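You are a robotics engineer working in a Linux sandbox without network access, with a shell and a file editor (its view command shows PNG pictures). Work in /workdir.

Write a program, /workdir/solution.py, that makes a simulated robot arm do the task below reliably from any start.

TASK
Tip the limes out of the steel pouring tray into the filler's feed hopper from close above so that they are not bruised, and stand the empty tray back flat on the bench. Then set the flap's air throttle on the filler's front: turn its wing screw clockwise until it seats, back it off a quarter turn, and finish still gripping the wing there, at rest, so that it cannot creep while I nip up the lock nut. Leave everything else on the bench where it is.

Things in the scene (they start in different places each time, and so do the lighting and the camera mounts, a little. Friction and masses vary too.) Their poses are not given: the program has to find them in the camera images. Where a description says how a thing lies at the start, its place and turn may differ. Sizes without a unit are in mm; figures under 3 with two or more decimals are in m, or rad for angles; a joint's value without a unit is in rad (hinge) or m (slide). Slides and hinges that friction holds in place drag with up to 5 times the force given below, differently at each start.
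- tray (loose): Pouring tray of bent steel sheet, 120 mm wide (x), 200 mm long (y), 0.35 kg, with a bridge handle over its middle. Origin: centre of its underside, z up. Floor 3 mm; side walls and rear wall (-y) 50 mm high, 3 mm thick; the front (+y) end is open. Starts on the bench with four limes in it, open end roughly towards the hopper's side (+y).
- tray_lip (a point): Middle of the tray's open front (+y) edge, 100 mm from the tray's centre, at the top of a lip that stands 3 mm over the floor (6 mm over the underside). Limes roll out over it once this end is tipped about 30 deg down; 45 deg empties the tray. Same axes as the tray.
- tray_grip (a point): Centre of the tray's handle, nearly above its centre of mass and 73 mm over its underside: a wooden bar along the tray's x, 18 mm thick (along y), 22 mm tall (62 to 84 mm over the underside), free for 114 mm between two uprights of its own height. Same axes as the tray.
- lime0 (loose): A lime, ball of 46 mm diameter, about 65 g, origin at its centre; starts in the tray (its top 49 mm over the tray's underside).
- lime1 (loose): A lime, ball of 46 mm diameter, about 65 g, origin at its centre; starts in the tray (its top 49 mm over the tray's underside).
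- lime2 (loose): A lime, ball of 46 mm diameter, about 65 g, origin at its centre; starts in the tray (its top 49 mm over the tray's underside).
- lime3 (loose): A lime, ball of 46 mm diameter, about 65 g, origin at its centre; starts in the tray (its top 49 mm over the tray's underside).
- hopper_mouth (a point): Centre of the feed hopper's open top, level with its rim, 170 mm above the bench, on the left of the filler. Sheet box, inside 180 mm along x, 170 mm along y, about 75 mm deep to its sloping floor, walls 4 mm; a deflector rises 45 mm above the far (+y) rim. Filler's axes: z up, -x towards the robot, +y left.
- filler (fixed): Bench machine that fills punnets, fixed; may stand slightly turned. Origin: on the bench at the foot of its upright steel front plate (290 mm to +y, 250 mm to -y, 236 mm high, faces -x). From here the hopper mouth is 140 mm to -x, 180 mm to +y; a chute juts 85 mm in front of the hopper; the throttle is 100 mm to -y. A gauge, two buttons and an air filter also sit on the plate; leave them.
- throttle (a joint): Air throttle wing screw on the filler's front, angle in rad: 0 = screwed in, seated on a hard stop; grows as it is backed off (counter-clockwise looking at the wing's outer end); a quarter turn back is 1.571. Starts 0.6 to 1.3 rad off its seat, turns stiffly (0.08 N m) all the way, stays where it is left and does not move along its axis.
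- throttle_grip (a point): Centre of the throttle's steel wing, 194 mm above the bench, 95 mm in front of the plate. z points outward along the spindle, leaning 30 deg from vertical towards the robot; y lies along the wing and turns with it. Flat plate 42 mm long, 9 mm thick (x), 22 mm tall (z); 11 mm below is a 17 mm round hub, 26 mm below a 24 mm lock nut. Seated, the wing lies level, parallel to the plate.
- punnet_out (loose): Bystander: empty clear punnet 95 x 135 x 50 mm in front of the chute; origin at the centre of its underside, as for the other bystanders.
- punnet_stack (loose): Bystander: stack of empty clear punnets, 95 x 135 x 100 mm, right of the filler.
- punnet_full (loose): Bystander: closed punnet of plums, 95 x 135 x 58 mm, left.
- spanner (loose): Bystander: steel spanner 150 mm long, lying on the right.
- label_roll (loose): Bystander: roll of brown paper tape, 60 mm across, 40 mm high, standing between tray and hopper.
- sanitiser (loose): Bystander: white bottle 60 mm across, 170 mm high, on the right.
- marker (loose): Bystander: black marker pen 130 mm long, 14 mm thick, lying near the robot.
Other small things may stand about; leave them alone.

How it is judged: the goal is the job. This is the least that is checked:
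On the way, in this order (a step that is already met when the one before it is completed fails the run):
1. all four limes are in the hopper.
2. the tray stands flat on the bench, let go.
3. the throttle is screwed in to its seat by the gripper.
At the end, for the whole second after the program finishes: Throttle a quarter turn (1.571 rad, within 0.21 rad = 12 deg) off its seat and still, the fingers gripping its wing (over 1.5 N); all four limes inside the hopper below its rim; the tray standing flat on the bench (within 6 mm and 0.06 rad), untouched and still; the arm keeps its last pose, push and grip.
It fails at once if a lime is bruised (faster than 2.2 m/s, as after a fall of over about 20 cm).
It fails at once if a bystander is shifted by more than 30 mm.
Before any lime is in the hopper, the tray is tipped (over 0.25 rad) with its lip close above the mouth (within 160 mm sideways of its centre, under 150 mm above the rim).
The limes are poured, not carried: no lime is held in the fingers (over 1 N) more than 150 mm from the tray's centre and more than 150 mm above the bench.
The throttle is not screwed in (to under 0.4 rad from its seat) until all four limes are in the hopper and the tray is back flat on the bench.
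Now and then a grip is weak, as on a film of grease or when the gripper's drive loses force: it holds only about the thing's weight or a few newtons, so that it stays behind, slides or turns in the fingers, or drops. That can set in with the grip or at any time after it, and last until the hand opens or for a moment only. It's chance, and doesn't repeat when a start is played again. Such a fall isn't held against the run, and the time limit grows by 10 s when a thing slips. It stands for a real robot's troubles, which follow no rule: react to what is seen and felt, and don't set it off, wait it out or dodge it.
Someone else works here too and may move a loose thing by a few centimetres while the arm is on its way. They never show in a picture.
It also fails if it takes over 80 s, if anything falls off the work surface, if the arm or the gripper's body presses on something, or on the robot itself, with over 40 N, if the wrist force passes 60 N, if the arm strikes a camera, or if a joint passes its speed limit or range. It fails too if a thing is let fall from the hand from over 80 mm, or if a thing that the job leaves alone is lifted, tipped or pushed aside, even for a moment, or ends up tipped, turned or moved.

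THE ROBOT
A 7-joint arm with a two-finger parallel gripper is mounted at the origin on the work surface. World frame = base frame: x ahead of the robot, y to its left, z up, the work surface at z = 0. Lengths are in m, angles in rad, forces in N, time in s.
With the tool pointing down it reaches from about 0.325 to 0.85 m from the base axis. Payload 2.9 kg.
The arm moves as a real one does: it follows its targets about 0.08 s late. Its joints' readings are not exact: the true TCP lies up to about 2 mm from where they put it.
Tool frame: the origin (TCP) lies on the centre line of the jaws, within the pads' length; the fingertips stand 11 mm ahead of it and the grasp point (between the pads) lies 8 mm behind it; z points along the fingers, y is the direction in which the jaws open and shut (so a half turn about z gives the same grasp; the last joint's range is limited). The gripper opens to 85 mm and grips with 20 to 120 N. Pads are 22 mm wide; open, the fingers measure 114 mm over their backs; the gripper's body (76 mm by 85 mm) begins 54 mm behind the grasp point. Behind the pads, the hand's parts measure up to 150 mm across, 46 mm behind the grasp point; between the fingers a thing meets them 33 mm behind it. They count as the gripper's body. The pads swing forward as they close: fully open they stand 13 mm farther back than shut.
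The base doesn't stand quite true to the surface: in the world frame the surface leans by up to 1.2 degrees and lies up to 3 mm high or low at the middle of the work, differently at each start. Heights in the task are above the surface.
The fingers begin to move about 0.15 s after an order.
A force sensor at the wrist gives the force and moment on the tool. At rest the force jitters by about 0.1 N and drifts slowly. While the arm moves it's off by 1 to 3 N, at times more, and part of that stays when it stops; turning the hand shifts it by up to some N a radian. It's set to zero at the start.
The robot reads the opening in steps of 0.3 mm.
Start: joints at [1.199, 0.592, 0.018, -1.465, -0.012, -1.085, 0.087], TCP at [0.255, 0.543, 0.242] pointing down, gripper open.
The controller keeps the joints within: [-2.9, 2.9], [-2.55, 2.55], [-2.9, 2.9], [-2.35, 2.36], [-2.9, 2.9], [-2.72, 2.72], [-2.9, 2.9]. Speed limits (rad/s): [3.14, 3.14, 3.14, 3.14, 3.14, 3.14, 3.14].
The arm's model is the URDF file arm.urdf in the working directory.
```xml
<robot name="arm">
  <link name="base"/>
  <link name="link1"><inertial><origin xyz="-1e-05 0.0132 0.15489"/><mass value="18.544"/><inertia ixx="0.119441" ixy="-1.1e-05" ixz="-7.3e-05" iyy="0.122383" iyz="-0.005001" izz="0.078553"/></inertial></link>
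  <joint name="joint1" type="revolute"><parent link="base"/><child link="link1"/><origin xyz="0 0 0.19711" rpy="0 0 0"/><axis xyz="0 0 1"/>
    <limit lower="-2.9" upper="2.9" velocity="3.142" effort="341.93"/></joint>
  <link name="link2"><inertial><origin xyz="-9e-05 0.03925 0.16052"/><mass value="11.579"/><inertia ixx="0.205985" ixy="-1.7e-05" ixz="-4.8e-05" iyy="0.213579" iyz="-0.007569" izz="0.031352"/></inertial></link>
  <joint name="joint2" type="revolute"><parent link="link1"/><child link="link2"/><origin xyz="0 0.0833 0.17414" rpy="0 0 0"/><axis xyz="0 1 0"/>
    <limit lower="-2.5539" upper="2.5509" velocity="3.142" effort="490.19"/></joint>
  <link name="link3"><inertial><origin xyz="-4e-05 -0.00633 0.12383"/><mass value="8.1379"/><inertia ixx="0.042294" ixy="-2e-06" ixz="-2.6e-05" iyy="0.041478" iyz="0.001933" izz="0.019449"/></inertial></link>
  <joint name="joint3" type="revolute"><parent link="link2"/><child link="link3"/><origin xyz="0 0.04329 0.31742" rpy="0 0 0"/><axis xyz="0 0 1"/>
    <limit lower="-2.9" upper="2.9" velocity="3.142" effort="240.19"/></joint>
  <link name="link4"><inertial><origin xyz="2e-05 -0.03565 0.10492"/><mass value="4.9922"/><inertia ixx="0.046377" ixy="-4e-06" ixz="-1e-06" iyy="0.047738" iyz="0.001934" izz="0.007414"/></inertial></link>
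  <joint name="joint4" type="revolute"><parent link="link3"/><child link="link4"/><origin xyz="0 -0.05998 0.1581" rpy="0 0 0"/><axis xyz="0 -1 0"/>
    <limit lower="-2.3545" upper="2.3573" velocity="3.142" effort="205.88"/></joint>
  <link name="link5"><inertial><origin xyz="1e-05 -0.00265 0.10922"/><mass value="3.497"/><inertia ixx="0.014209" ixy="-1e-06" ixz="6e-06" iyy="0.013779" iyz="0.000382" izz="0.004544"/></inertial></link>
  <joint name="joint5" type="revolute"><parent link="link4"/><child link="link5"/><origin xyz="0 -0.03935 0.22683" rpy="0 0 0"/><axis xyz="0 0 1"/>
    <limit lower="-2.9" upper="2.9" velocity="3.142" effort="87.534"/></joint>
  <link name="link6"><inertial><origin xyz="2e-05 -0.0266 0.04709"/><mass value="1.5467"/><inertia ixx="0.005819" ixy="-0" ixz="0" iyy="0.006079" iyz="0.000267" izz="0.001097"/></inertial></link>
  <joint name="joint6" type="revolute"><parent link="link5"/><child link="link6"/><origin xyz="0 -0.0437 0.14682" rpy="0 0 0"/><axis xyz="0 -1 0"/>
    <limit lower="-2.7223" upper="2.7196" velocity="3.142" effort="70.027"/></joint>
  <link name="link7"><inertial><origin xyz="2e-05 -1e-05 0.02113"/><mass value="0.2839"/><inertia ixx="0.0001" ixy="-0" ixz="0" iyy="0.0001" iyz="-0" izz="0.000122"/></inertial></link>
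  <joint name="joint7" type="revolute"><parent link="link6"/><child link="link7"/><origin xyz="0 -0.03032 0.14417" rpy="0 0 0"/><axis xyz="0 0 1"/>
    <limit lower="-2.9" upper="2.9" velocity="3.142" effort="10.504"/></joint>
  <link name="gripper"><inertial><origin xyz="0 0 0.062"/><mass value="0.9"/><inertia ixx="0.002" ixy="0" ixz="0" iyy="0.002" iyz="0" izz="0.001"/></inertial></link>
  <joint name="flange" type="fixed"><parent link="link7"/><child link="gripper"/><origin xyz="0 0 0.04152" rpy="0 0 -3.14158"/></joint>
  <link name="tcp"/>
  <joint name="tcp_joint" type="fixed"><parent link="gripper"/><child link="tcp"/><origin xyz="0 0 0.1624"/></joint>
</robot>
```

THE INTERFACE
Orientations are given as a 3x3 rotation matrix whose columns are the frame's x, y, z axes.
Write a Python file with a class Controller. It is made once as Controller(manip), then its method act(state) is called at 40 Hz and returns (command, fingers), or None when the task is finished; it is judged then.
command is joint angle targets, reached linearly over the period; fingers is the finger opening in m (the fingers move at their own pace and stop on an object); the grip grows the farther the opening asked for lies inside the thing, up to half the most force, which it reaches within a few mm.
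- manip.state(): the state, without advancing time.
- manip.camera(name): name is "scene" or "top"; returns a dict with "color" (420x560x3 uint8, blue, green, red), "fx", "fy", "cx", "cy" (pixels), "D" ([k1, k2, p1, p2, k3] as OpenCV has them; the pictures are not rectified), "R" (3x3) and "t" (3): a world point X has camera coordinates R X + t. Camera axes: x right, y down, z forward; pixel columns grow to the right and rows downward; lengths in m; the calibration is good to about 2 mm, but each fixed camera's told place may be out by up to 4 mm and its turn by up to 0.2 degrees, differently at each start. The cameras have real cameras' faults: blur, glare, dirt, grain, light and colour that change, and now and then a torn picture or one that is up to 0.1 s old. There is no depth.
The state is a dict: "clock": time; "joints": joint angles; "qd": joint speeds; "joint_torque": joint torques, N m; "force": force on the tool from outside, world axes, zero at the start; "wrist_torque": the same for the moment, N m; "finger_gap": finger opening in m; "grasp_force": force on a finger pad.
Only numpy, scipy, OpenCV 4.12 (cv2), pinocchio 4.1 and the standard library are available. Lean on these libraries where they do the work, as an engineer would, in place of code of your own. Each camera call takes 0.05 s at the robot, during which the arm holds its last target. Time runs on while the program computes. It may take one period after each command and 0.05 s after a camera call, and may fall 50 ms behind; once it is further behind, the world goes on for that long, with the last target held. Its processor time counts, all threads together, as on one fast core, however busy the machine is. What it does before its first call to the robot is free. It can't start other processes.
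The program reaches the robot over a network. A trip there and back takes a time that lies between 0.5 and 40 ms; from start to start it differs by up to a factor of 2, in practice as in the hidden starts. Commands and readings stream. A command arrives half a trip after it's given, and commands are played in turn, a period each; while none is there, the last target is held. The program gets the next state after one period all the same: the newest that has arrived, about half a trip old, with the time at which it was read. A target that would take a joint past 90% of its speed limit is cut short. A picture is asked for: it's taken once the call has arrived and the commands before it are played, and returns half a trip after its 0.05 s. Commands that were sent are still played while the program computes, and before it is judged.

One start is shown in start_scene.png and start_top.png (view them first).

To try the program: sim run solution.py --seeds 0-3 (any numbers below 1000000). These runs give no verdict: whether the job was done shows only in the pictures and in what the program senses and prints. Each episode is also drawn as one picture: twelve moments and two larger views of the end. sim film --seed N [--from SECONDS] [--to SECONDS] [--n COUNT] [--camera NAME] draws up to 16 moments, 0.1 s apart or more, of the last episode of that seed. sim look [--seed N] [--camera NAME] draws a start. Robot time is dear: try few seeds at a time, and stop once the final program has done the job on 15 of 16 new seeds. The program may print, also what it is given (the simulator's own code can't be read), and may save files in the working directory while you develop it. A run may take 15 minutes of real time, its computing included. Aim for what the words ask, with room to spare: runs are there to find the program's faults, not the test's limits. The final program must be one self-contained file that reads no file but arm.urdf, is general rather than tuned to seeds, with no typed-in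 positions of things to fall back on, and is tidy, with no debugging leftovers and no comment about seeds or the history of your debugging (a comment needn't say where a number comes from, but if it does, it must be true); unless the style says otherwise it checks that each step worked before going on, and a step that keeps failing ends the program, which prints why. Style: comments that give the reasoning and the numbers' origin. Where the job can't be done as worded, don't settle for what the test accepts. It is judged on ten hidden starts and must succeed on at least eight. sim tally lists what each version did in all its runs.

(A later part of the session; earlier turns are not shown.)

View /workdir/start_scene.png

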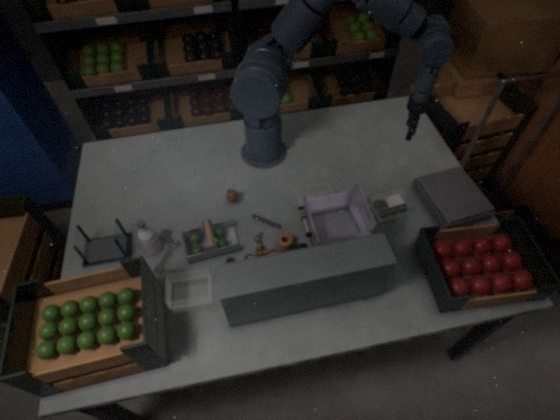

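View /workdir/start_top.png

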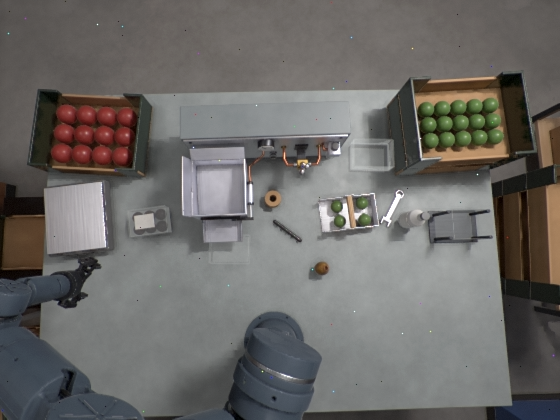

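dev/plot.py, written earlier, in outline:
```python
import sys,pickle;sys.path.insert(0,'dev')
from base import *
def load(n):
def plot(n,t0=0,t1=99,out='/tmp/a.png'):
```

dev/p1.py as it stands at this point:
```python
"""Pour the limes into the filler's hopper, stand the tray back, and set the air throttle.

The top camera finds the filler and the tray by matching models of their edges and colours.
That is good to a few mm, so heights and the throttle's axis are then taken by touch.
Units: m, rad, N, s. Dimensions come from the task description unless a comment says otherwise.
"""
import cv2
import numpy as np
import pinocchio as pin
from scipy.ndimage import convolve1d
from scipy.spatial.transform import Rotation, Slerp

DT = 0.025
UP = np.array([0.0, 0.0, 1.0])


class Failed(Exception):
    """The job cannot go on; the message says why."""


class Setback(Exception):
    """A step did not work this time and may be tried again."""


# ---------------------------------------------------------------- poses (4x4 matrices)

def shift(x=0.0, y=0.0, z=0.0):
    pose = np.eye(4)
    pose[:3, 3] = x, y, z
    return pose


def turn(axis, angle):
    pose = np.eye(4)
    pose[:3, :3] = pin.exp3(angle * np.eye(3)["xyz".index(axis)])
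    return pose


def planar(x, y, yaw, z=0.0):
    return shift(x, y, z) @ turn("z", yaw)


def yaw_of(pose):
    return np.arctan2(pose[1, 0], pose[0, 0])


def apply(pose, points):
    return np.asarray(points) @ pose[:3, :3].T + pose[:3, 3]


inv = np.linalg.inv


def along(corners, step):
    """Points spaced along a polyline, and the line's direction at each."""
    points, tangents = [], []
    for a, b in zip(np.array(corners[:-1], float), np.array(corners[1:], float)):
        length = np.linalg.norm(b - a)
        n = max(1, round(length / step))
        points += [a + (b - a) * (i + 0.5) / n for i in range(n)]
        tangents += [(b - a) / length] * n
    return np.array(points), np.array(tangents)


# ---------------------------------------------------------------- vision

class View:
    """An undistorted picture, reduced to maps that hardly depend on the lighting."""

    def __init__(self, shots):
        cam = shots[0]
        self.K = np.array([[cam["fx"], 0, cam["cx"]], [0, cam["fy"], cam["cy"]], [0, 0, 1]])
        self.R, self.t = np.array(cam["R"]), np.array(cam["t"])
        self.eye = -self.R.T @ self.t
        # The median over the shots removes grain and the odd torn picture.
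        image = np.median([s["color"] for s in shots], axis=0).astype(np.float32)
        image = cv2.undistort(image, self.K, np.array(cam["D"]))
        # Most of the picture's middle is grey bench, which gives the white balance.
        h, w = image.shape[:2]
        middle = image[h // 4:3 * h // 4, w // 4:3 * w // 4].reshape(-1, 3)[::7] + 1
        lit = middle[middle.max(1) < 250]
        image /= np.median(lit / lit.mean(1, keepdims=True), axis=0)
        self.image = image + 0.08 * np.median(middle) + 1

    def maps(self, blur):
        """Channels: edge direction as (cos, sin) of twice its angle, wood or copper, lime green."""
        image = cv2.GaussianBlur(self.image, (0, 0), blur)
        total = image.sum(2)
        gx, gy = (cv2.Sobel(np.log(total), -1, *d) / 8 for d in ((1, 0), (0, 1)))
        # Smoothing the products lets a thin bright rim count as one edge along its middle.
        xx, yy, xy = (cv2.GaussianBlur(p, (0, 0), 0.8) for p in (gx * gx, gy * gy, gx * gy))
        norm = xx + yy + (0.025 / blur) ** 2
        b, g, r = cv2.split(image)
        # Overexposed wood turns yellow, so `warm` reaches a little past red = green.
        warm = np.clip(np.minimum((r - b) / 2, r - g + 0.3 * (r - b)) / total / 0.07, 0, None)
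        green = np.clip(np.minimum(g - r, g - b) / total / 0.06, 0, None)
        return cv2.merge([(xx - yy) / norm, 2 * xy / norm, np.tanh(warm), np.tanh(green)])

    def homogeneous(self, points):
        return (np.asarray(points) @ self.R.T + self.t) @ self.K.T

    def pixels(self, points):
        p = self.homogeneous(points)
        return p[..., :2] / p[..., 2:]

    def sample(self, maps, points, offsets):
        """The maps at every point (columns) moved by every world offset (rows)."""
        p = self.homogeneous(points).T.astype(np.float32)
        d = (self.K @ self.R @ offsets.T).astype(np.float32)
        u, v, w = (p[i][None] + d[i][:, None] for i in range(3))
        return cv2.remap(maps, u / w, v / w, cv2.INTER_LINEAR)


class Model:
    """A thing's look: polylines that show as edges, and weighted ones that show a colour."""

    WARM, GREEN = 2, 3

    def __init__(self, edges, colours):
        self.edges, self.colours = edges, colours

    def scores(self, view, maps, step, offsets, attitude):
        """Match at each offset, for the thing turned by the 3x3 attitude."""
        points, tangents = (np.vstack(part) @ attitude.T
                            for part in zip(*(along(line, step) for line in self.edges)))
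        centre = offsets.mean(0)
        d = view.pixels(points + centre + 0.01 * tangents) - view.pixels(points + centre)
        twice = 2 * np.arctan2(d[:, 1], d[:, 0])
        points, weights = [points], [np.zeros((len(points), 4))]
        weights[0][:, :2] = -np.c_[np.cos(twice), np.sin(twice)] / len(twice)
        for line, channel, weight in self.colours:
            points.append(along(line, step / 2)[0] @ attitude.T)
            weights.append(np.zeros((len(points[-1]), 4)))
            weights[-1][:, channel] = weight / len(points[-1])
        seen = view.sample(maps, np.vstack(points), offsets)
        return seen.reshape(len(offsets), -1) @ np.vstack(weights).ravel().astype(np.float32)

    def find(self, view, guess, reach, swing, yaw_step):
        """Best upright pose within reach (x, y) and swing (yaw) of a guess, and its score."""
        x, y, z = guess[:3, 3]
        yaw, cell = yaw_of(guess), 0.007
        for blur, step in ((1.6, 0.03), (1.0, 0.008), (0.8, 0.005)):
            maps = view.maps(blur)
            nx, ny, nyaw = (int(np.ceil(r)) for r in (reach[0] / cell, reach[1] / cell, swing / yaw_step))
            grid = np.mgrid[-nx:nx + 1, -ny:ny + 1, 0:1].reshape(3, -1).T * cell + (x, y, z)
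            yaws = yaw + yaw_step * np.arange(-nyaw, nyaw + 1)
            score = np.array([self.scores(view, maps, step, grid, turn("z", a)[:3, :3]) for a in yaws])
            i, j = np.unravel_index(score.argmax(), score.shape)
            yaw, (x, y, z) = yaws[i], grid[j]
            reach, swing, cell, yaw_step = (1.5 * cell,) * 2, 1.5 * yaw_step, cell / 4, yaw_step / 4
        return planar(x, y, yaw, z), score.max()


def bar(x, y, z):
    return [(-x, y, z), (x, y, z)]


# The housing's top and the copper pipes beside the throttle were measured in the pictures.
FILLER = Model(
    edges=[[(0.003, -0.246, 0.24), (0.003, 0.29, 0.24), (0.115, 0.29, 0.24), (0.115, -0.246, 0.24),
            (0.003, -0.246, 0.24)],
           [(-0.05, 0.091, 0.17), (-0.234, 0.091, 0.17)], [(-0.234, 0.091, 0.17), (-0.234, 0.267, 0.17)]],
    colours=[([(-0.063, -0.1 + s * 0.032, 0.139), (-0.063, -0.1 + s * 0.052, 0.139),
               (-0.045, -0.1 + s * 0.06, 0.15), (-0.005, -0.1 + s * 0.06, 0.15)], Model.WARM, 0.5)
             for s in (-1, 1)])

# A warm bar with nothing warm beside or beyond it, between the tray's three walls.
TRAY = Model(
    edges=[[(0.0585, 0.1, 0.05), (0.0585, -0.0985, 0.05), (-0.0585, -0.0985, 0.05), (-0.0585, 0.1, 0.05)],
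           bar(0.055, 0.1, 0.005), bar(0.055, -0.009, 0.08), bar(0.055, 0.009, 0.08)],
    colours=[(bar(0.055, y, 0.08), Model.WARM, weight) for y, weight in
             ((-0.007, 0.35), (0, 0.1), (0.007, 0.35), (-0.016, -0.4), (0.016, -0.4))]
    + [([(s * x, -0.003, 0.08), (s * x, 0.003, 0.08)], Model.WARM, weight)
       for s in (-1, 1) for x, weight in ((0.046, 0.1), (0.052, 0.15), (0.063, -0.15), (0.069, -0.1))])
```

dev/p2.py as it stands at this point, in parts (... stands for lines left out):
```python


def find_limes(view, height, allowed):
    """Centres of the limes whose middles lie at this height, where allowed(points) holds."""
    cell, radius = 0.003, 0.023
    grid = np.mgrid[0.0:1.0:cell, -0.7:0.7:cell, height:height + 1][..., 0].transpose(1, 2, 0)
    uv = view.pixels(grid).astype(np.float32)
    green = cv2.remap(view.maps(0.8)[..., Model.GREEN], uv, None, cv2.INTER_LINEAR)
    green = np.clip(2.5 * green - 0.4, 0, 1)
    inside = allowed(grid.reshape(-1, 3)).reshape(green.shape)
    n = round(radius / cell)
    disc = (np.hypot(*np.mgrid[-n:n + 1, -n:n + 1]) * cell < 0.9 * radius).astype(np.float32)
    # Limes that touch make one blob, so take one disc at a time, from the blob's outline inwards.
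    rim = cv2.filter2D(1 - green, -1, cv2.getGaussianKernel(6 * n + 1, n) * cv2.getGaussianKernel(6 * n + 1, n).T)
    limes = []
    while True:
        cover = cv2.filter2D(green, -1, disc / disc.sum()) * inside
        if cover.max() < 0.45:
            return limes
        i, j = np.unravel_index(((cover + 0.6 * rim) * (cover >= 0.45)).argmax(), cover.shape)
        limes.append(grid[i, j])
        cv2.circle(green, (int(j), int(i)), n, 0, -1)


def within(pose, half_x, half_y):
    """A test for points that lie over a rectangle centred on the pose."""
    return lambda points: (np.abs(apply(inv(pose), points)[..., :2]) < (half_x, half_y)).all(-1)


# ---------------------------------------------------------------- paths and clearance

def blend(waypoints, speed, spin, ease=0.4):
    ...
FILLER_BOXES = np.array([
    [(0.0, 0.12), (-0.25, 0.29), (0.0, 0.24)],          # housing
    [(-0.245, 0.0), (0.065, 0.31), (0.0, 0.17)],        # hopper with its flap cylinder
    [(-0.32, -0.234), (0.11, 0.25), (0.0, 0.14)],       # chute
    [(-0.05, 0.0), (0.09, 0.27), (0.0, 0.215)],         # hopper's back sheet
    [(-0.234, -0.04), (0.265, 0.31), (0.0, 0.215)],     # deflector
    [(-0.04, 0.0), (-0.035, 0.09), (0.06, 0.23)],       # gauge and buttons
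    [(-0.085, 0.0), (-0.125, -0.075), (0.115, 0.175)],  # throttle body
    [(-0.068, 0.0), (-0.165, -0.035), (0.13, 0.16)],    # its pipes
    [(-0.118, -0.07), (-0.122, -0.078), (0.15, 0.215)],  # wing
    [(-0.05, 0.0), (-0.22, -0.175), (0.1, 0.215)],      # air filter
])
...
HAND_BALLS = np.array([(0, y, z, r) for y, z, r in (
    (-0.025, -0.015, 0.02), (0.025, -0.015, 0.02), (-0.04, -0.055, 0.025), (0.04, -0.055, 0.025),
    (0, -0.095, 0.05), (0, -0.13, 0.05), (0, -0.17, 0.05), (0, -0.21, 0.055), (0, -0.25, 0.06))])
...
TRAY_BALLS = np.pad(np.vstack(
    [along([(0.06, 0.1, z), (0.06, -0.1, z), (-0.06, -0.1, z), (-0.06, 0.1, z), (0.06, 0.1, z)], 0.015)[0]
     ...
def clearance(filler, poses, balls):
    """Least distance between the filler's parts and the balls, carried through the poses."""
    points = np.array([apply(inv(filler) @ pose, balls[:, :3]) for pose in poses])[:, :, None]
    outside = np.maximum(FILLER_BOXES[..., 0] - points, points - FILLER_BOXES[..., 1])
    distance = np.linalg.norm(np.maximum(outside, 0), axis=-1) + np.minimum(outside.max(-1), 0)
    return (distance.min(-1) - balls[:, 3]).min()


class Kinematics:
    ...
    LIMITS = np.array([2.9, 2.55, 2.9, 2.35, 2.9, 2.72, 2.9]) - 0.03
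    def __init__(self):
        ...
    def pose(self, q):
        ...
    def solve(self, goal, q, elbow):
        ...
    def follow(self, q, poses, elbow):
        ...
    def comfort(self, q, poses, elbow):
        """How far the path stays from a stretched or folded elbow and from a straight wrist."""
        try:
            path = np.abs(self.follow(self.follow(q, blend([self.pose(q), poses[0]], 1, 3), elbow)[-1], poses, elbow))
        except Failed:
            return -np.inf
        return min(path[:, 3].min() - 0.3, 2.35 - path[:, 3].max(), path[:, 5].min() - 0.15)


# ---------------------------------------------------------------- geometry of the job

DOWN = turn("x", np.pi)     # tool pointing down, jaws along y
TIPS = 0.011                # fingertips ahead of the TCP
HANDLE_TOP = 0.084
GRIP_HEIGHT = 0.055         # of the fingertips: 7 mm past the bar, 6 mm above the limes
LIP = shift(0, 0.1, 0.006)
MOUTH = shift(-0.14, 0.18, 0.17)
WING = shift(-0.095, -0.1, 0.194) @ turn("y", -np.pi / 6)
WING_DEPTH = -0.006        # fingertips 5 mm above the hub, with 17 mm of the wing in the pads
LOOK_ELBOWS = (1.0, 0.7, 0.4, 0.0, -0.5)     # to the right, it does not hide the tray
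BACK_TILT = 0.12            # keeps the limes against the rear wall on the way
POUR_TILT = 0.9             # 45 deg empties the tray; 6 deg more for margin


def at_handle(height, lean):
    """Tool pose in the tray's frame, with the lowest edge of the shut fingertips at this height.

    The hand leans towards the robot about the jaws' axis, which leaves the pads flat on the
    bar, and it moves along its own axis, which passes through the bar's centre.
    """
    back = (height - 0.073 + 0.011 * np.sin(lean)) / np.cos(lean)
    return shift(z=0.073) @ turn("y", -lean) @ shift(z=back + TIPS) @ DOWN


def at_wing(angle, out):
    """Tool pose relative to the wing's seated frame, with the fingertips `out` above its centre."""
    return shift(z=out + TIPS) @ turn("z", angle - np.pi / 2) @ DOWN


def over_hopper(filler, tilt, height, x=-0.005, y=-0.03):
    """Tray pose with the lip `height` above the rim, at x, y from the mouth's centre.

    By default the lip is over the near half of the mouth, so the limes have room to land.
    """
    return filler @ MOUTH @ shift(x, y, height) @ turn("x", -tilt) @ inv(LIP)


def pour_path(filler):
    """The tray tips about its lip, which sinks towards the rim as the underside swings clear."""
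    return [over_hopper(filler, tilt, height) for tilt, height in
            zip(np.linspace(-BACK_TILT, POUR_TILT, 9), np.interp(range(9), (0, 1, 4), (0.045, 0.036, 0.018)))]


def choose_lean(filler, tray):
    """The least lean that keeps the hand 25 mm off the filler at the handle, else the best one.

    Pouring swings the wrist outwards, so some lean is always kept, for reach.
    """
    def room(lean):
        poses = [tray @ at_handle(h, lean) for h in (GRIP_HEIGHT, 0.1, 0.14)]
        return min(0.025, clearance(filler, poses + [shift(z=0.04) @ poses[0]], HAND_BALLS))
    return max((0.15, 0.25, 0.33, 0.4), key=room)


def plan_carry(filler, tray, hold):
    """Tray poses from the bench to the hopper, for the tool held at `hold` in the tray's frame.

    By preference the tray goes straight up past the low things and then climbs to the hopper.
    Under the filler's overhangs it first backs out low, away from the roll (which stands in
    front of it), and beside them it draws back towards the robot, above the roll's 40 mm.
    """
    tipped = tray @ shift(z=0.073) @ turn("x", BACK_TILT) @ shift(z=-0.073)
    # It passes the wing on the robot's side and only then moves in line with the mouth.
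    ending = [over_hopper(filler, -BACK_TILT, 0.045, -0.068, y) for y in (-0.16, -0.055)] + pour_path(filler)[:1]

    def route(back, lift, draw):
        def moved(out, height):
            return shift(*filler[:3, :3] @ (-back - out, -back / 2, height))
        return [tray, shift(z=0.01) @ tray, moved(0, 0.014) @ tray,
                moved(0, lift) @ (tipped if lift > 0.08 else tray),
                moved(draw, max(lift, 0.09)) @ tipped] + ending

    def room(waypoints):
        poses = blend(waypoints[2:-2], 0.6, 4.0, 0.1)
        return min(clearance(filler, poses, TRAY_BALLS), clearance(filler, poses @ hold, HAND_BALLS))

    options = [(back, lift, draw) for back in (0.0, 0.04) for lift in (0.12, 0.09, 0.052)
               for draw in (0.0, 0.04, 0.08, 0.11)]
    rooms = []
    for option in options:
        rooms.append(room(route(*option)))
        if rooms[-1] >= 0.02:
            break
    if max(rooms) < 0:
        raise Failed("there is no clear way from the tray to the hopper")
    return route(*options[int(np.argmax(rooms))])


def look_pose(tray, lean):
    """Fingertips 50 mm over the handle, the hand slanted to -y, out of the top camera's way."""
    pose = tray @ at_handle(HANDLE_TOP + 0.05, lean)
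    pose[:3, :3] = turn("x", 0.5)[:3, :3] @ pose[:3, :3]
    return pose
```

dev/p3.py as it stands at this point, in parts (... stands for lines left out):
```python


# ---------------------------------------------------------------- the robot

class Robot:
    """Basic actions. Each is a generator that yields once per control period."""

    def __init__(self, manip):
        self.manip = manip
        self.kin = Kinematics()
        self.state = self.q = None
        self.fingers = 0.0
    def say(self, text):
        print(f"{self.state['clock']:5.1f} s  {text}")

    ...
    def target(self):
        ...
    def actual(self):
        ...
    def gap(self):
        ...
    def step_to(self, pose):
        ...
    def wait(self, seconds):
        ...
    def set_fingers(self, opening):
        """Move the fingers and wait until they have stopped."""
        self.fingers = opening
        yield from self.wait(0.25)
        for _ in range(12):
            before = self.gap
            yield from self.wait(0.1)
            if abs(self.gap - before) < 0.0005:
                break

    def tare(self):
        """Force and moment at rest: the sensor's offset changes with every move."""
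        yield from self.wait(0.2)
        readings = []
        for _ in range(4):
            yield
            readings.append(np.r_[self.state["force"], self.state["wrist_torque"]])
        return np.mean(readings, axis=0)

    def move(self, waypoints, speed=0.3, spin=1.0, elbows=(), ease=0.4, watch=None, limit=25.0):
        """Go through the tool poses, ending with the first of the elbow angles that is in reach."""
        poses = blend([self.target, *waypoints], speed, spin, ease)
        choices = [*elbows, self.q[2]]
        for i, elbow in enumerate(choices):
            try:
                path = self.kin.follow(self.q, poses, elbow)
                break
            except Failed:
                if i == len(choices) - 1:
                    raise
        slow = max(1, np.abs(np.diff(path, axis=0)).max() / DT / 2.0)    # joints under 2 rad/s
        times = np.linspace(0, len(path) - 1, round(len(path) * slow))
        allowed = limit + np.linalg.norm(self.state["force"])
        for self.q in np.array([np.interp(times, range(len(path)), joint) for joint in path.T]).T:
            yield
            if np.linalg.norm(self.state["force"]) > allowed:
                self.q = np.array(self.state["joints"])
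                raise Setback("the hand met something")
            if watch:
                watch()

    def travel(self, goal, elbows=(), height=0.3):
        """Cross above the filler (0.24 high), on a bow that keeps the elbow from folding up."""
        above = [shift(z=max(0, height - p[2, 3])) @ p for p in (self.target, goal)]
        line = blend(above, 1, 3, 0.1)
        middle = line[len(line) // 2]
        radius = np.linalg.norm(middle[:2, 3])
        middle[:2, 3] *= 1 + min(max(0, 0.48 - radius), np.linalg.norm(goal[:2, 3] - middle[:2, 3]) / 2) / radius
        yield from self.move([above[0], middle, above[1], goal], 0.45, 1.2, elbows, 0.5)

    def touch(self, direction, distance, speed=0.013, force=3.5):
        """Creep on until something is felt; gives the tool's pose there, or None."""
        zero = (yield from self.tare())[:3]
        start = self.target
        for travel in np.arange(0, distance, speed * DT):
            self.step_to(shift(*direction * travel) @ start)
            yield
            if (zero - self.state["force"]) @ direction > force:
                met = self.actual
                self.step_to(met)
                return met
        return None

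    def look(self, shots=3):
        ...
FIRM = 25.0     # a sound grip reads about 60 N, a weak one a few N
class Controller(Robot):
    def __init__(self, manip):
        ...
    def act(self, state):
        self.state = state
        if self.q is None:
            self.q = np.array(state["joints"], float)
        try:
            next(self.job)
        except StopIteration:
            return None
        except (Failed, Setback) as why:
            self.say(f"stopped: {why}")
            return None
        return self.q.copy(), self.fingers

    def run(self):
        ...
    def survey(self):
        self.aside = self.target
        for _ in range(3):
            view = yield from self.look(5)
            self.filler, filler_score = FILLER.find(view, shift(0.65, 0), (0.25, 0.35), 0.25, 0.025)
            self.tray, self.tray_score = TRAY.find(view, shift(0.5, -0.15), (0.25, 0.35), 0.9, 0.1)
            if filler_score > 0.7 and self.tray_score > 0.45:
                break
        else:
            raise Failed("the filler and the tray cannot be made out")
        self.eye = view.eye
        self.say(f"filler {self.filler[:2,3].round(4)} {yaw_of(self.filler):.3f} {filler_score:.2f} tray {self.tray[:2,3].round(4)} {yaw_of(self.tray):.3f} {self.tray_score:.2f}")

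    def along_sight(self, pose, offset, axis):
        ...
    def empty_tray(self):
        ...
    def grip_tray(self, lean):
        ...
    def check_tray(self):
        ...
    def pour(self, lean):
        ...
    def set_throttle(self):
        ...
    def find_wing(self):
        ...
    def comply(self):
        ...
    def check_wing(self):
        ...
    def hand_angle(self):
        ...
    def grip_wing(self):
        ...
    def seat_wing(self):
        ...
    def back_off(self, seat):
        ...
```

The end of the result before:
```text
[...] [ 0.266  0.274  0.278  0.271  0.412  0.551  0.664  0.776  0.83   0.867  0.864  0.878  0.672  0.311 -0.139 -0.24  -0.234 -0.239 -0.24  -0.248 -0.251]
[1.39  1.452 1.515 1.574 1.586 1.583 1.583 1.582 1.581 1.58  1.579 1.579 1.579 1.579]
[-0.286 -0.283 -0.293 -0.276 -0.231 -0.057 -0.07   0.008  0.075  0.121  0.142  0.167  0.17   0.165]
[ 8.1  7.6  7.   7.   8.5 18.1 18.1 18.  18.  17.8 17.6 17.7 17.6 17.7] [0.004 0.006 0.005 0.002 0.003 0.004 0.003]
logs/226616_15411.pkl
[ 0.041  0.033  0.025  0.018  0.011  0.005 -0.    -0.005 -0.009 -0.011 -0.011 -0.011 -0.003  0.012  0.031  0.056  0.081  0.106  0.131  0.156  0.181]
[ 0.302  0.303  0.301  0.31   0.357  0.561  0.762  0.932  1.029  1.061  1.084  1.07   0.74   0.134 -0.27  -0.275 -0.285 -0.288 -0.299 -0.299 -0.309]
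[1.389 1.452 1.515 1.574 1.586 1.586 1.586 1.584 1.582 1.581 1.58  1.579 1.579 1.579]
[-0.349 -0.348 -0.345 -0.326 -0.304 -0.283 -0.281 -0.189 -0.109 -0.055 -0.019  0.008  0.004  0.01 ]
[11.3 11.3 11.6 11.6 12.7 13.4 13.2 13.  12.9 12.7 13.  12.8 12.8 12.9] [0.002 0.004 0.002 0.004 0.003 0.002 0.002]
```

```bash
cd /workdir; cat > dev/a7.py <<'E'
from plot import *
np.set_printoptions(precision=1,suppress=True,linewidth=220)
L,D=load('logs/226535_11595.pkl');R=D['A'][-1,:3,:3]
for i in range(-72,0,3): print(D['force'][i]@R,D['wrist_torque'][i]@R,(D['joints'][i]-D['joints'][-72])*1e3,(D['qc'][i]-D['joints'][-72])*1e3,D['joint_torque'][i],'%.1f'%D['grasp_force'][i])
plot('logs/226535_11595.pkl',28,45)
E
python3 dev/a7.py
```

View /tmp/a.png

```text
[ 3.4 -2.1 -4.4] [0.7 1.3 0.4] [0. 0. 0. 0. 0. 0. 0.] [  8.6  -7.1   0.6   7.  -11.4   8.9 -57.9] [  22.4 -125.9  -17.    23.7   -8.5    3.7   -1.4] 58.4
[ 3.5 -2.  -4.1] [0.7 1.2 0.4] [  0.2   0.    0.    0.2  -0.5  -0.  -36.8] [  8.8  -7.2   0.6   7.3 -11.9   9.  -94.7] [  22.3 -126.7  -17.1   23.8   -8.4    3.8   -1.3] 58.6
[ 2.8 -1.7 -3.1] [0.7 1.2 0.4] [  0.4   0.    0.    0.5  -1.   -0.  -73.7] [   9.    -7.3    0.6    7.5  -12.2    9.1 -131.7] [  22.4 -127.3  -17.    23.9   -8.4    3.9   -1.4] 58.5
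[ 3.3 -2.1 -3.4] [0.7 1.1 0.4] [   0.6    0.     0.1    0.8   -1.5   -0.1 -110.6] [   9.2   -7.4    0.6    7.8  -12.6    9.2 -168.6] [  22.4 -127.9  -17.1   24.    -8.4    4.    -1.4] 58.5
[ 3.3 -1.7 -3.6] [0.7 1.1 0.4] [   0.8    0.1    0.1    1.    -1.9   -0.1 -147.5] [   9.3   -7.5    0.6    8.2  -13.     9.3 -205.4] [  22.4 -128.5  -17.1   24.1   -8.4    4.1   -1.3] 58.5
[ 2.9 -1.6 -2.8] [0.7 1.  0.4] [   1.     0.1    0.1    1.3   -2.4   -0.1 -184.3] [   9.5   -7.6    0.6    8.5  -13.4    9.4 -226.3] [  22.4 -129.2  -17.1   24.2   -8.2    4.2   -1.3] 58.5
[ 3.1 -1.6 -2.8] [0.7 1.1 0.4] [   1.2    0.1    0.1    1.6   -3.    -0.1 -209.8] [   9.7   -7.7    0.6    8.7  -13.7    9.5 -223.6] [  24.8 -136.8  -16.9   25.7   -9.     5.5   -1.2] 58.5
[2.7 0.8 1.4] [0.1 1.  0.4] [   2.1    0.2    0.2    3.    -6.5    0.6 -216.3] [   9.7   -7.7    0.6    9.   -13.9    9.5 -221. ] [  25.7 -145.8  -16.4   25.3   -8.     8.4   -1.2] 58.4
[-2.6  3.3 13.3] [-0.4 -0.2  0.3] [   3.6   -0.5    1.2    3.9  -10.3    3.4 -216.9] [   9.5   -7.4    0.6    9.   -13.6    9.4 -219.3] [  26.1 -145.6  -16.4   27.2   -6.7    6.6   -1.2] 58.2
[-5.9  7.7 24.5] [-1.3 -0.8  0.3] [   4.9   -1.2    2.     3.9  -12.2    5.9 -217. ] [   8.9   -6.8    0.6    8.7  -12.4    9.1 -218.7] [  25.  -144.3  -16.8   29.    -5.6    6.1   -0.7] 57.9
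[-5.9  7.4 25.4] [-1.2 -0.9  0.3] [   4.9   -1.3    2.1    3.8  -12.3    6.1 -217. ] [   8.2   -6.1    0.6    8.2  -11.1    8.8 -218.4] [  25.2 -143.8  -16.8   27.9   -4.4    5.9   -0.4] 58.0
[-6.3  8.  26. ] [-1.3 -0.9  0.3] [   5.    -1.3    2.1    3.8  -12.3    6.2 -217. ] [   7.5   -5.4    0.6    7.8   -9.7    8.4 -218.2] [  21.6 -138.5  -16.8   26.7   -2.8    5.6   -0.3] 57.9
[-6.1  7.8 25.9] [-1.3 -0.9  0.3] [   4.9   -1.3    2.1    3.8  -12.2    6.1 -217.1] [   6.9   -4.7    0.6    7.4   -8.3    8.1 -218. ] [  18.1 -133.4  -16.8   25.4   -1.1    5.2   -0.1] 57.9
[-6.1  7.9 25.8] [-1.3 -0.9  0.3] [   5.    -1.3    2.1    3.8  -12.3    6.2 -217. ] [   6.2   -4.     0.6    7.    -7.     7.8 -217.7] [  14.8 -128.5  -16.8   24.1    0.7    4.9   -0. ] 57.9
[-6.1  8.  25.6] [-1.3 -0.9  0.3] [   4.9   -1.3    2.1    3.8  -12.3    6.1 -217. ] [   5.5   -3.2    0.6    6.5   -5.6    7.4 -217.4] [  11.4 -123.5  -16.9   22.9    2.3    4.6    0.1] 58.0
[-6.1  7.8 25.8] [-1.3 -0.9  0.3] [   4.9   -1.3    2.1    3.8  -12.3    6.1 -217. ] [   4.8   -2.5    0.6    6.1   -4.2    7.1 -217.1] [   7.9 -118.4  -16.8   21.7    4.1    4.3    0.2] 58.0
[-6.   7.7 25.9] [-1.3 -0.9  0.3] [   4.9   -1.3    2.1    3.8  -12.3    6.1 -217. ] [   4.1   -1.8    0.6    5.7   -2.9    6.8 -216.8] [   4.6 -113.5  -16.8   20.4    5.8    3.9    0.3] 58.0
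[-6.8  8.3 25.1] [-1.4 -1.1  0.3] [   4.9   -1.3    2.     3.7  -12.     6.1 -217.2] [   3.4   -1.1    0.6    5.3   -1.5    6.4 -216.6] [   1.2 -108.4  -16.8   19.2    6.     3.6    0.4] 57.9
[-8.9  8.8 23.1] [-1.5 -1.5  0.3] [   4.8   -1.2    1.9    3.3  -10.8    6.  -217.4] [   2.7   -0.4    0.6    4.6   -0.     6.1 -217. ] [  -2.2 -103.6  -16.8   17.8    6.2    3.2    0.5] 58.2
[-9.8  9.5 22.4] [-1.7 -1.7  0.2] [   4.8   -1.2    1.8    3.1  -10.2    6.  -217.5] [   2.7   -0.4    0.6    4.6   -0.     6.1 -217. ] [  -3.8 -101.3  -16.8   16.4    6.7    3.     0.4] 58.3
[-10.    9.4  22. ] [-1.7 -1.8  0.2] [   4.8   -1.2    1.8    3.   -10.     6.  -217.6] [   2.7   -0.4    0.6    4.6   -0.     6.1 -217. ] [  -2.8 -102.3  -16.8   16.4    6.9    2.9    0.4] 58.4
[-10.2   9.6  21.9] [-1.7 -1.8  0.2] [   4.8   -1.2    1.8    3.   -10.     6.  -217.6] [   2.7   -0.4    0.6    4.6   -0.     6.1 -217. ] [  -2.6 -102.5  -16.8   16.4    6.9    2.9    0.4] 58.3
[-10.1   9.6  22. ] [-1.7 -1.8  0.2] [   4.8   -1.2    1.8    3.   -10.     6.  -217.6] [   2.7   -0.4    0.6    4.6   -0.     6.1 -217. ] [  -2.5 -102.6  -16.8   16.4    6.9    2.9    0.4] 58.3
[-10.1   9.6  21.9] [-1.7 -1.8  0.2] [   4.8   -1.2    1.8    3.   -10.     6.  -217.6] [   2.7   -0.4    0.6    4.6   -0.     6.1 -217. ] [  -2.5 -102.6  -16.8   16.4    6.9    2.9    0.4] 58.4
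```

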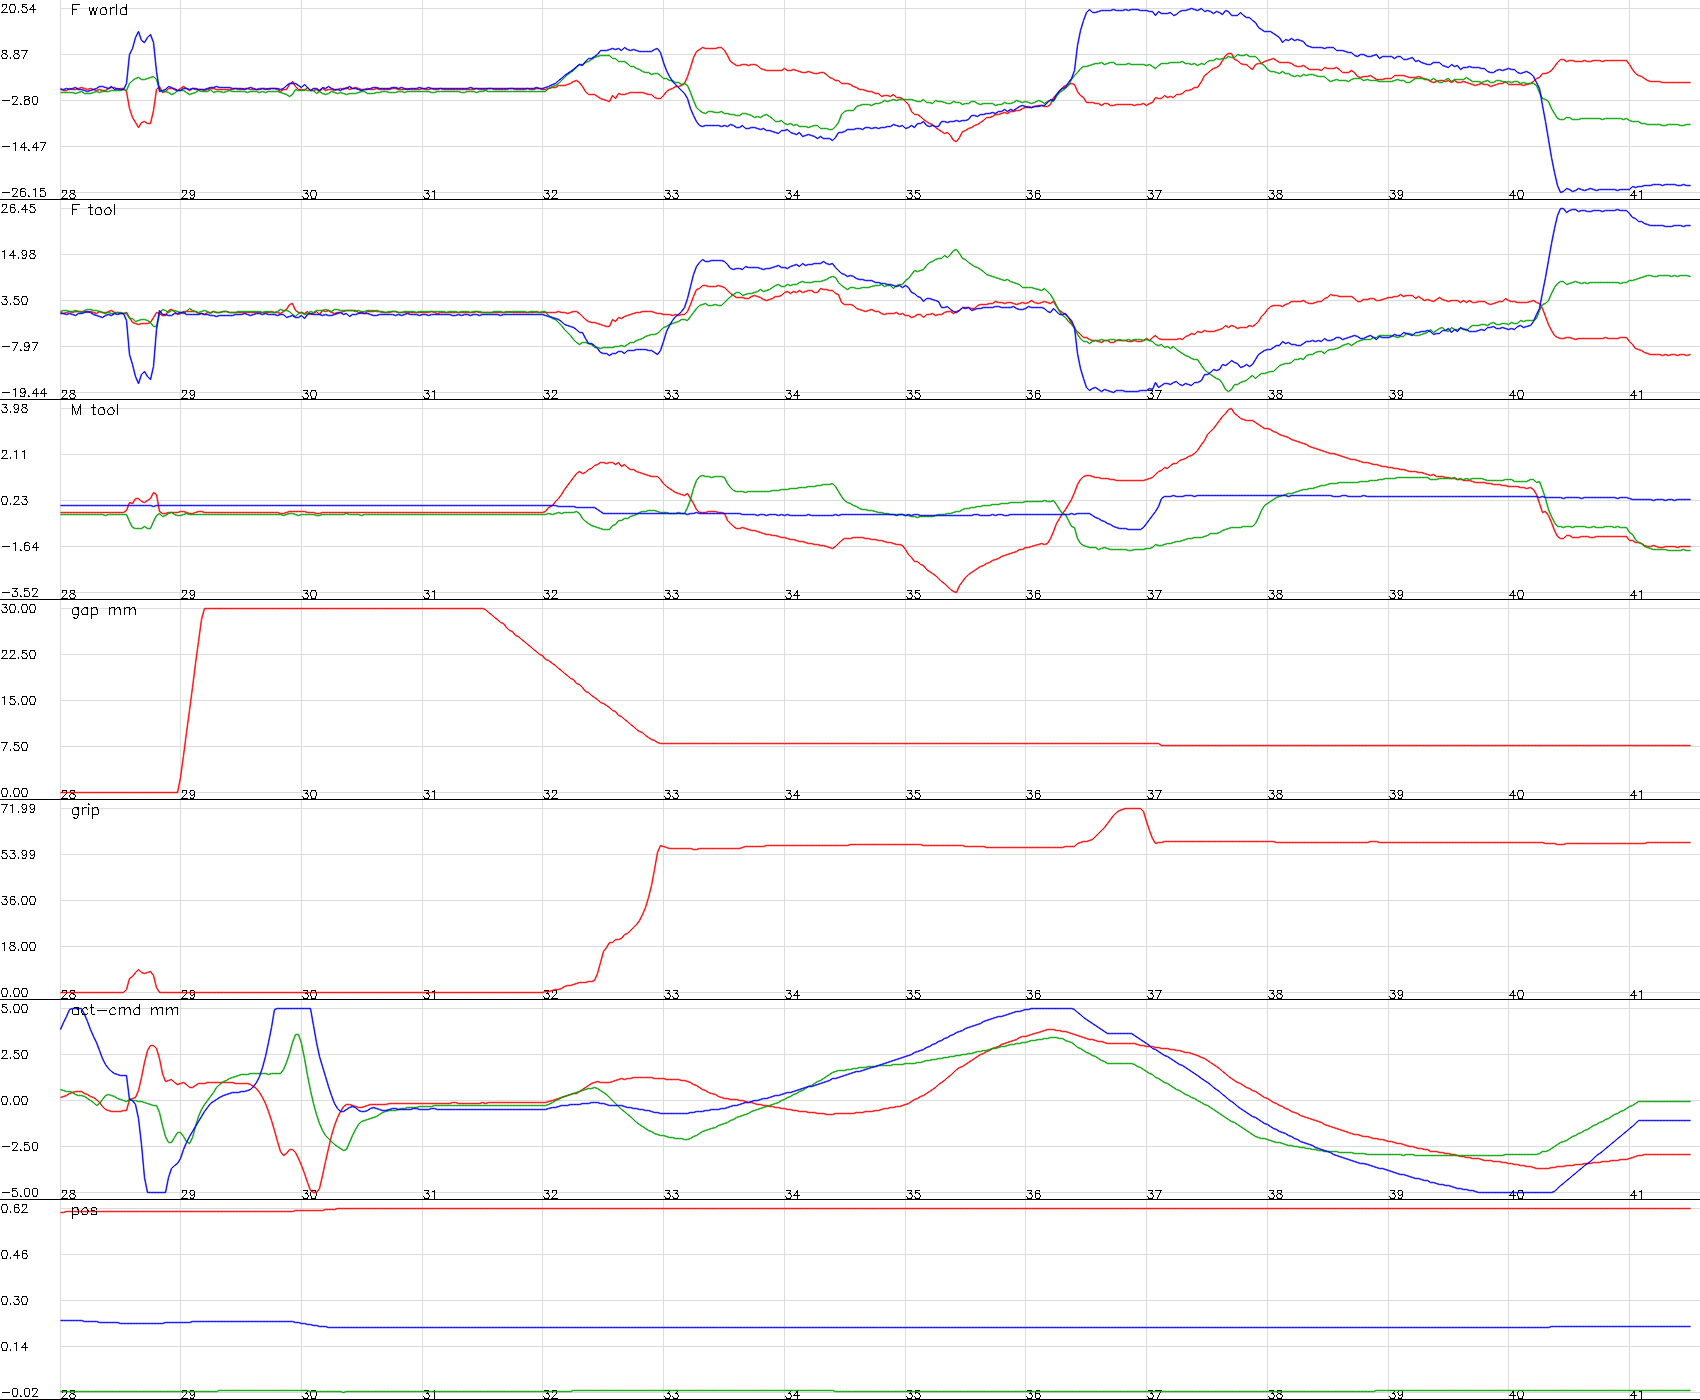

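```bash
cd /workdir/dev; python3 - <<'E'
s=open('p1.py').read()
a=s.index("        # Most of the picture's middle");b=s.index("    def maps")
s=s[:a]+'''        # Most of the picture's middle is grey bench, which gives the white balance, and its
        # darkest parts show how much veiling glare there is to take off.
        h, w = image.shape[:2]
        middle = image[h // 4:3 * h // 4, w // 4:3 * w // 4].reshape(-1, 3)[::7] + 1
        lit = middle[middle.max(1) < 250]
        image /= np.median(lit / lit.mean(1, keepdims=True), axis=0)
        veil = 0.6 * np.percentile(middle.mean(1), 0.3)
        self.image = np.maximum(image - veil, 0) + 0.12 * (np.median(middle) - veil) + 1

'''+s[b:]
s=s.replace("    WARM, GREEN = 2, 3\n","    WARM, GREEN = 2, 3\n")
s=s.replace('''def apply(pose''','''def distance(a, b):
    return np.linalg.norm(a[:3, 3] - b[:3, 3])


def apply(pose''')
open('p1.py','w').write(s)

s=open('p2.py').read()
a=s.index("def find_limes");b=s.index("def within")
s=s[:a]+'''def find_limes(view, height, allowed):
    """Centres of the limes whose middles lie at this height, where allowed(points) holds."""
    cell, n = 0.003, 8      # a lime's radius is about n cells
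    grid = np.mgrid[0.0:1.0:cell, -0.7:0.7:cell, height:height + 0.5][..., 0].transpose(1, 2, 0)
    inside = allowed(grid)
    uv = view.pixels(grid).astype(np.float32)
    green = cv2.remap(view.maps(0.8)[..., Model.GREEN], uv, None, cv2.INTER_LINEAR)
    # Glare pales a lime, so each spot is compared with the greenest one near it.
    peak = cv2.dilate(cv2.GaussianBlur(green, (0, 0), 2), np.ones((2 * n + 1, 2 * n + 1)))
    green = (green > np.maximum(0.45 * peak, 0.13)).astype(np.float32)
    disc = (np.hypot(*np.mgrid[-n:n + 1, -n:n + 1]) < 0.85 * n).astype(np.float32)
    # Limes that touch make one blob, so take one disc at a time, from the outline inwards.
    crowd = cv2.GaussianBlur(green, (0, 0), n)
    limes = []
    while True:
        cover = cv2.filter2D(green, -1, disc / disc.sum()) * inside
        if cover.max() < 0.5:
            return limes
        i, j = np.unravel_index(np.where(cover < 0.5, -1, cover - 0.6 * crowd).argmax(), cover.shape)
        limes.append(grid[i, j])
        cv2.circle(green, (int(j), int(i)), n, 0, -1)


'''+s[b:]
s=s.replace("    distance = np.linalg.norm(np.maximum(outside, 0), axis=-1) + np.minimum(outside.max(-1), 0)\n    return (distance.min","    gaps = np.linalg.norm(np.maximum(outside, 0), axis=-1) + np.minimum(outside.max(-1), 0)\n    return (gaps.min")
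s=s.replace('''        try:
            path = np.abs(self.follow(self.follow(q, blend([self.pose(q), poses[0]], 1, 3), elbow)[-1], poses, elbow))
''','''        try:
            start = self.follow(q, blend([self.pose(q), poses[0]], 1, 3), elbow)[-1]
            path = np.abs(self.follow(start, poses, elbow))
''')
s=s[:s.index("# ---------------------------------------------------------------- geometry of the job")]+'''# ---------------------------------------------------------------- geometry of the job

DOWN = turn("x", np.pi)     # tool pointing down, jaws along y
TIPS = 0.011                # fingertips ahead of the TCP
HANDLE_TOP = 0.084
GRIP_HEIGHT = 0.055         # of the fingertips: 7 mm past the bar, 6 mm above the limes
LIP = shift(0, 0.1, 0.006)
MOUTH = shift(-0.14, 0.18, 0.17)
BACK_TILT = 0.12            # keeps the limes against the rear wall on the way
POUR_TILT = 0.9             # 45 deg empties the tray; 6 deg more for margin
# The seated wing. By touch it lies on average 5 mm beyond where the filler's match puts it.
WING = shift(-0.095 + 0.005, -0.1, 0.194) @ turn("y", -np.pi / 6)
WING_TOP = 0.011
WING_DEPTH = -0.006         # fingertips 5 mm above the hub, with 17 mm of the wing in the pads
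LOOK_ELBOWS = (1.0, 0.7, 0.4, 0.0, -0.5)    # swung to the right, the elbow does not hide the tray
WING_ELBOW = -1.2           # swung to the left, the wrist stays bent and the elbow off its limit


def at_handle(height, lean):
    """Tool pose in the tray's frame, with the lowest edge of the shut fingertips at this height.

    The hand leans towards the robot about the jaws' axis, which leaves the pads (11 mm to each
    side) flat on the bar, and it moves along its own axis, through the bar's centre.
    """
    back = (height - 0.073 + 0.011 * np.sin(lean)) / np.cos(lean)
    return shift(z=0.073) @ turn("y", -lean) @ shift(z=back + TIPS) @ DOWN


def at_wing(angle, out):
    """Tool pose in the seated wing's frame, with the fingertips `out` above the wing's centre."""
    return shift(z=out + TIPS) @ turn("z", angle - np.pi / 2) @ DOWN


def over_hopper(filler, tilt, height, x=-0.005, y=-0.03):
    """Tray pose with the lip `height` above the rim, at x, y from the mouth's centre.

    By default the lip is over the near half of the mouth, so the limes have room to land.
    """
    return filler @ MOUTH @ shift(x, y, height) @ turn("x", -tilt) @ inv(LIP)


def pour_path(filler):
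    """The tray tips about its lip, which sinks towards the rim as the underside swings clear.

    A lime leaves at under 1 m/s and falls about 0.1 m, so it should land at about 1.7 m/s.
    """
    heights = np.interp(range(9), (0, 1, 4), (0.045, 0.036, 0.018))
    return [over_hopper(filler, *at) for at in zip(np.linspace(-BACK_TILT, POUR_TILT, 9), heights)]


def choose_lean(filler, *trays):
    """The least lean that keeps the hand 25 mm off the filler at the handle, else the best one.

    Pouring swings the wrist outwards, so some lean is always kept, for reach.
    """
    def room(lean):
        poses = [shift(z=lift) @ tray @ at_handle(height, lean) for tray in trays
                 for lift, height in ((0, GRIP_HEIGHT), (0.04, GRIP_HEIGHT), (0, 0.1), (0, 0.14))]
        return min(0.025, clearance(filler, poses, HAND_BALLS))
    return max((0.15, 0.25, 0.33, 0.4), key=room)


def plan_carry(filler, tray, hold):
    """Tool poses that take the tray, held at `hold`, from the bench to the hopper's mouth.

    Waypoints: 0 standing, 1 just clear, 2 backed out, 3 lifted, 4 drawn back, 5 and 6 past the
    wing on the robot's side, 7 at the mouth.
    """
    tipped = tray @ shift(z=0.073) @ turn("x", BACK_TILT) @ shift(z=-0.073)
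    ending = [over_hopper(filler, -BACK_TILT, 0.045, -0.068, y) for y in (-0.16, -0.055)]

    def route(back, lift, draw):
        def moved(out, height):
            return shift(*filler[:3, :3] @ (-back - out, -back / 2, height))
        return np.array([tray, shift(z=0.01) @ tray, moved(0, 0.013) @ tray,
                         moved(0, lift) @ (tipped if lift > 0.08 else tray),
                         moved(draw, max(lift, 0.09)) @ tipped, *ending, pour_path(filler)[0]])

    def room(option):
        poses = blend(route(*option)[2:6], 0.6, 4.0, 0.1)
        return min(clearance(filler, poses, TRAY_BALLS), clearance(filler, poses @ hold, HAND_BALLS))

    # Best: straight up past the low things, and off. Next: draw back from the filler above the
    # bottle's 170 mm. Under an overhang: draw back above the roll's 40 mm, or, last of all, back
    # out just clear of the bench, slantwise, away from the roll in front of the lip.
    draws = (0.04, 0.08, 0.11)
    options = ([(0, 0.12, 0)] + [(0, lift, draw) for lift in (0.2, 0.09, 0.052) for draw in draws]
               + [(0.04, lift, draw) for lift in (0.09, 0.052) for draw in draws])
    rooms = []
    for option in options:
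        rooms.append(room(option))
        if rooms[-1] >= (0.012 if option[2] else 0.02):
            break
    if max(rooms) < -0.003:
        raise Failed("there is no clear way between the tray and the hopper")
    return route(*options[int(np.argmax(rooms))]) @ hold


def look_pose(filler, tray):
    """Fingertips 50 mm over the handle, the hand slanted to -y, out of the top camera's way."""
    pose = shift(y=-0.015) @ tray @ at_handle(HANDLE_TOP + 0.05, 0)
    pose[:3, :3] = (turn("x", 0.5) @ tray @ at_handle(0, choose_lean(filler, tray)))[:3, :3]
    return pose
'''
open('p2.py','w').write(s)
E
cat > p3.py <<'E'


# ---------------------------------------------------------------- the robot

class Robot:
    """Basic actions. Each is a generator that yields once per control period."""

    def __init__(self, manip):
        self.manip = manip
        self.kin = Kinematics()
        self.state = self.q = None
        self.fingers = 0.0

    def say(self, text):
        print(f"{self.state['clock']:5.1f} s  {text}")

    @property
    def target(self):
        return self.kin.pose(self.q)

    @property
    def actual(self):
        return self.kin.pose(np.array(self.state["joints"]))

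    @property
    def gap(self):
        return self.state["finger_gap"]

    @property
    def firm(self):
        """A sound grip reads about 60 N, a weak one a few N."""
        return self.state["grasp_force"] > 25

    def step_to(self, pose):
        self.q = self.kin.solve(pose, self.q, self.q[2])

    def wait(self, seconds):
        for _ in range(round(seconds / DT)):
            yield

    def set_fingers(self, opening):
        """Move the fingers and wait until they have stopped."""
        self.fingers = opening
        yield from self.wait(0.25)
        for _ in range(12):
            before = self.gap
            yield from self.wait(0.1)
            if abs(self.gap - before) < 0.0005:
                break

    def tare(self):
        """Force and moment at rest: the sensor's offset changes with every move."""
        yield from self.wait(0.2)
        readings = []
        for _ in range(4):
            yield
            readings.append(np.r_[self.state["force"], self.state["wrist_torque"]])
        return np.mean(readings, axis=0)

    def move(self, waypoints, speed=0.3, spin=1.0, elbows=(), ease=0.4, watch=None, limit=20.0):
        """Go through the tool poses, ending with the first of the elbow angles that is in reach.

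        Stops if the force grows by more than `limit`; `watch` may raise to stop it as well.
        """
        poses = blend([self.target, *waypoints], speed, spin, ease)
        for elbow in elbows:
            try:
                path = self.kin.follow(self.q, poses, elbow)
                break
            except Failed:
                continue
        else:
            path = self.kin.follow(self.q, poses, self.q[2])
        # Stretch the time wherever a joint would pass 2 rad/s.
        periods = np.maximum(np.abs(np.diff(path, axis=0)).max(1) / (2.0 * DT), 1)
        clock = np.r_[0, np.cumsum(gaussian_filter1d(maximum_filter1d(periods, 13), 3))]
        ticks = np.arange(0, clock[-1] + 1)
        allowed = limit + np.linalg.norm(self.state["force"])
        for self.q in np.array([np.interp(ticks, clock, joint) for joint in path.T]).T:
            yield
            if np.linalg.norm(self.state["force"]) > allowed:
                self.q = np.array(self.state["joints"])
                raise Setback("the hand met something")
            if watch:
                watch()

    def travel(self, goal, elbows=()):
        """Cross above the filler (0.24 high), on a bow that keeps the elbow from folding up."""
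        above = [shift(z=max(0, 0.3 - p[2, 3])) @ p for p in (self.target, goal)]
        line = blend(above, 1, 3, 0.1)
        middle = line[len(line) // 2]
        radius = np.linalg.norm(middle[:2, 3])
        middle[:2, 3] *= 1 + np.clip(0.48 - radius, 0, distance(*above) / 4) / radius
        yield from self.move([above[0], middle, above[1], goal], 0.45, 1.2, elbows, 0.5)

    def touch(self, direction, reach, speed=0.013, force=3.5):
        """Creep on until something is felt; gives the tool's pose there, or None."""
        zero = (yield from self.tare())[:3]
        start = self.target
        for gone in np.arange(0, reach, speed * DT):
            self.step_to(shift(*direction * gone) @ start)
            yield
            if (zero - self.state["force"]) @ direction > force:
                met = self.actual
                self.step_to(met)
                return met
        return None

    def back_away(self, reach):
        """Withdraw along the fingers."""
        yield from self.move([self.target @ shift(z=-reach)], 0.12, ease=0.2)

    def look(self, camera="top", shots=3):
        yield from self.wait(0.15)
        return View([self.manip.camera(camera) for _ in range(shots)])


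# ---------------------------------------------------------------- the job

class Controller(Robot):

    def __init__(self, manip):
        cv2.setNumThreads(1)
        super().__init__(manip)
        self.job = self.run()

    def act(self, state):
        self.state = state
        if self.q is None:
            self.q = np.array(state["joints"], float)
        try:
            next(self.job)
        except StopIteration:
            return None
        except (Failed, Setback) as why:
            self.say(f"stopped: {why}")
            return None
        return self.q.copy(), self.fingers

    def run(self):
        yield from self.survey()
        yield from self.empty_tray()
        yield from self.set_throttle()

    # ------------------------------------------------------------ looking

    def survey(self):
        """Search the bench within the arm's reach. From its start pose the arm hides nothing."""
        self.aside = self.target
        for _ in range(3):
            view = yield from self.look(shots=5)
            self.filler, filler_score = FILLER.find(view, shift(0.65, 0), (0.25, 0.35), 0.25, 0.025)
            self.tray, self.tray_score = TRAY.find(view, *TRAY_SEARCH)
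            if filler_score > 0.7 and self.tray_score > 0.55:
                break
        else:
            raise Failed("the filler and the tray cannot be made out")
        self.eye = view.eye
        self.home = self.tray
        self.in_hopper = within(self.filler @ MOUTH, 0.09, 0.085)
        # Green things that are not in the tray now, such as the crate's limes, are not ours.
        self.others = find_limes(view, 0.023, lambda p: ~within(self.tray, 0.08, 0.12)(p))
        self.say(f"filler at {self.filler[:2, 3].round(3)}, tray at {self.tray[:2, 3].round(3)}")

    def count_poured(self, view):
        """Limes in the hopper, whose floor is at 95 mm. Glare can hide them from one camera."""
        count = len(find_limes(view, 0.12, self.in_hopper))
        if count < 4:
            count = max(count, len(find_limes((yield from self.look("scene", 5)), 0.12, self.in_hopper)))
        return count

    def look_closely(self):
        """With the hand over the handle, find the tray again: someone may have moved it."""
        for _ in range(3):
            view = yield from self.look()
            seen, score = TRAY.find(view, self.tray, (0.07, 0.07), 0.4, 0.1)
            if score < 0.55 * self.tray_score:
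                break
            moved, self.tray = distance(seen, self.tray), seen
            if moved < 0.015:
                return view
            self.say(f"the tray has moved by {1000 * moved:.0f} mm")
            yield from self.move([look_pose(self.filler, self.tray)], elbows=LOOK_ELBOWS)
        raise Setback("the tray is not seen under the hand")

    def take_stock(self):
        """Stand aside and find the tray; gives the view, the limes in the tray and stray ones."""
        self.fingers = 0.0
        yield from self.travel(self.aside, (0.0,))
        view = yield from self.look()
        seen, score = TRAY.find(view, *TRAY_SEARCH)
        if score < 0.55 * self.tray_score:
            raise Failed("the tray is not standing on the bench")
        self.tray = self.along_sight(seen, self.home[2, 3], UP)
        in_tray = within(self.tray, 0.05, 0.095)
        limes = [p for p in find_limes(view, 0.023, lambda p: True)
                 if not self.in_hopper(self.along_sight(shift(*p), 0.1, UP)[:3, 3])
                 and all(np.linalg.norm(p - other) > 0.04 for other in self.others)]
        return view, [p for p in limes if in_tray(p)], [p for p in limes if not in_tray(p)]

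    def along_sight(self, pose, offset, axis):
        """The pose moved along the camera's line of sight, by `offset` as measured on the axis."""
        ray = self.eye - pose[:3, 3]
        return shift(*ray * offset / (ray @ axis)) @ pose

    # ------------------------------------------------------------ tray

    def empty_tray(self):
        loaded = True       # there may be limes in the tray
        dropped = False     # the tray has fallen and has not been stood back since
        spilt = False       # it has fallen at some time
        yield from self.travel(look_pose(self.filler, self.tray), LOOK_ELBOWS)
        for _ in range(6):
            try:
                yield from self.look_closely()
                done = yield from self.handle_tray(loaded, dropped)
                if done is None:
                    continue
                dropped = False
                view = yield from self.look_closely()
                if not done:
                    continue
                if (yield from self.count_poured(view)) >= 4:
                    self.say("four limes in the hopper, tray back on the bench")
                    return
            except Setback as why:
                self.say(why)
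                if isinstance(why, Dropped):
                    dropped = spilt = True
            view, held, strays = yield from self.take_stock()
            poured = yield from self.count_poured(view)
            self.say(f"limes: {poured} in the hopper, {len(held)} in the tray, {len(strays)} on the bench")
            for lime in strays[:max(0, 4 - poured - len(held))]:
                held.append((yield from self.return_lime(lime, held)))
            loaded = bool(held) and poured < 4
            if not loaded and not dropped:
                # The tray was tipped into the hopper and no lime is anywhere else. Only after a
                # fall could one have got out of sight.
                if poured >= 4 or (poured and not spilt):
                    return
                raise Failed("not all the limes can be found")
            yield from self.travel(look_pose(self.filler, self.tray), LOOK_ELBOWS)
        raise Failed("the tray could not be emptied and stood back")
E
echo
```

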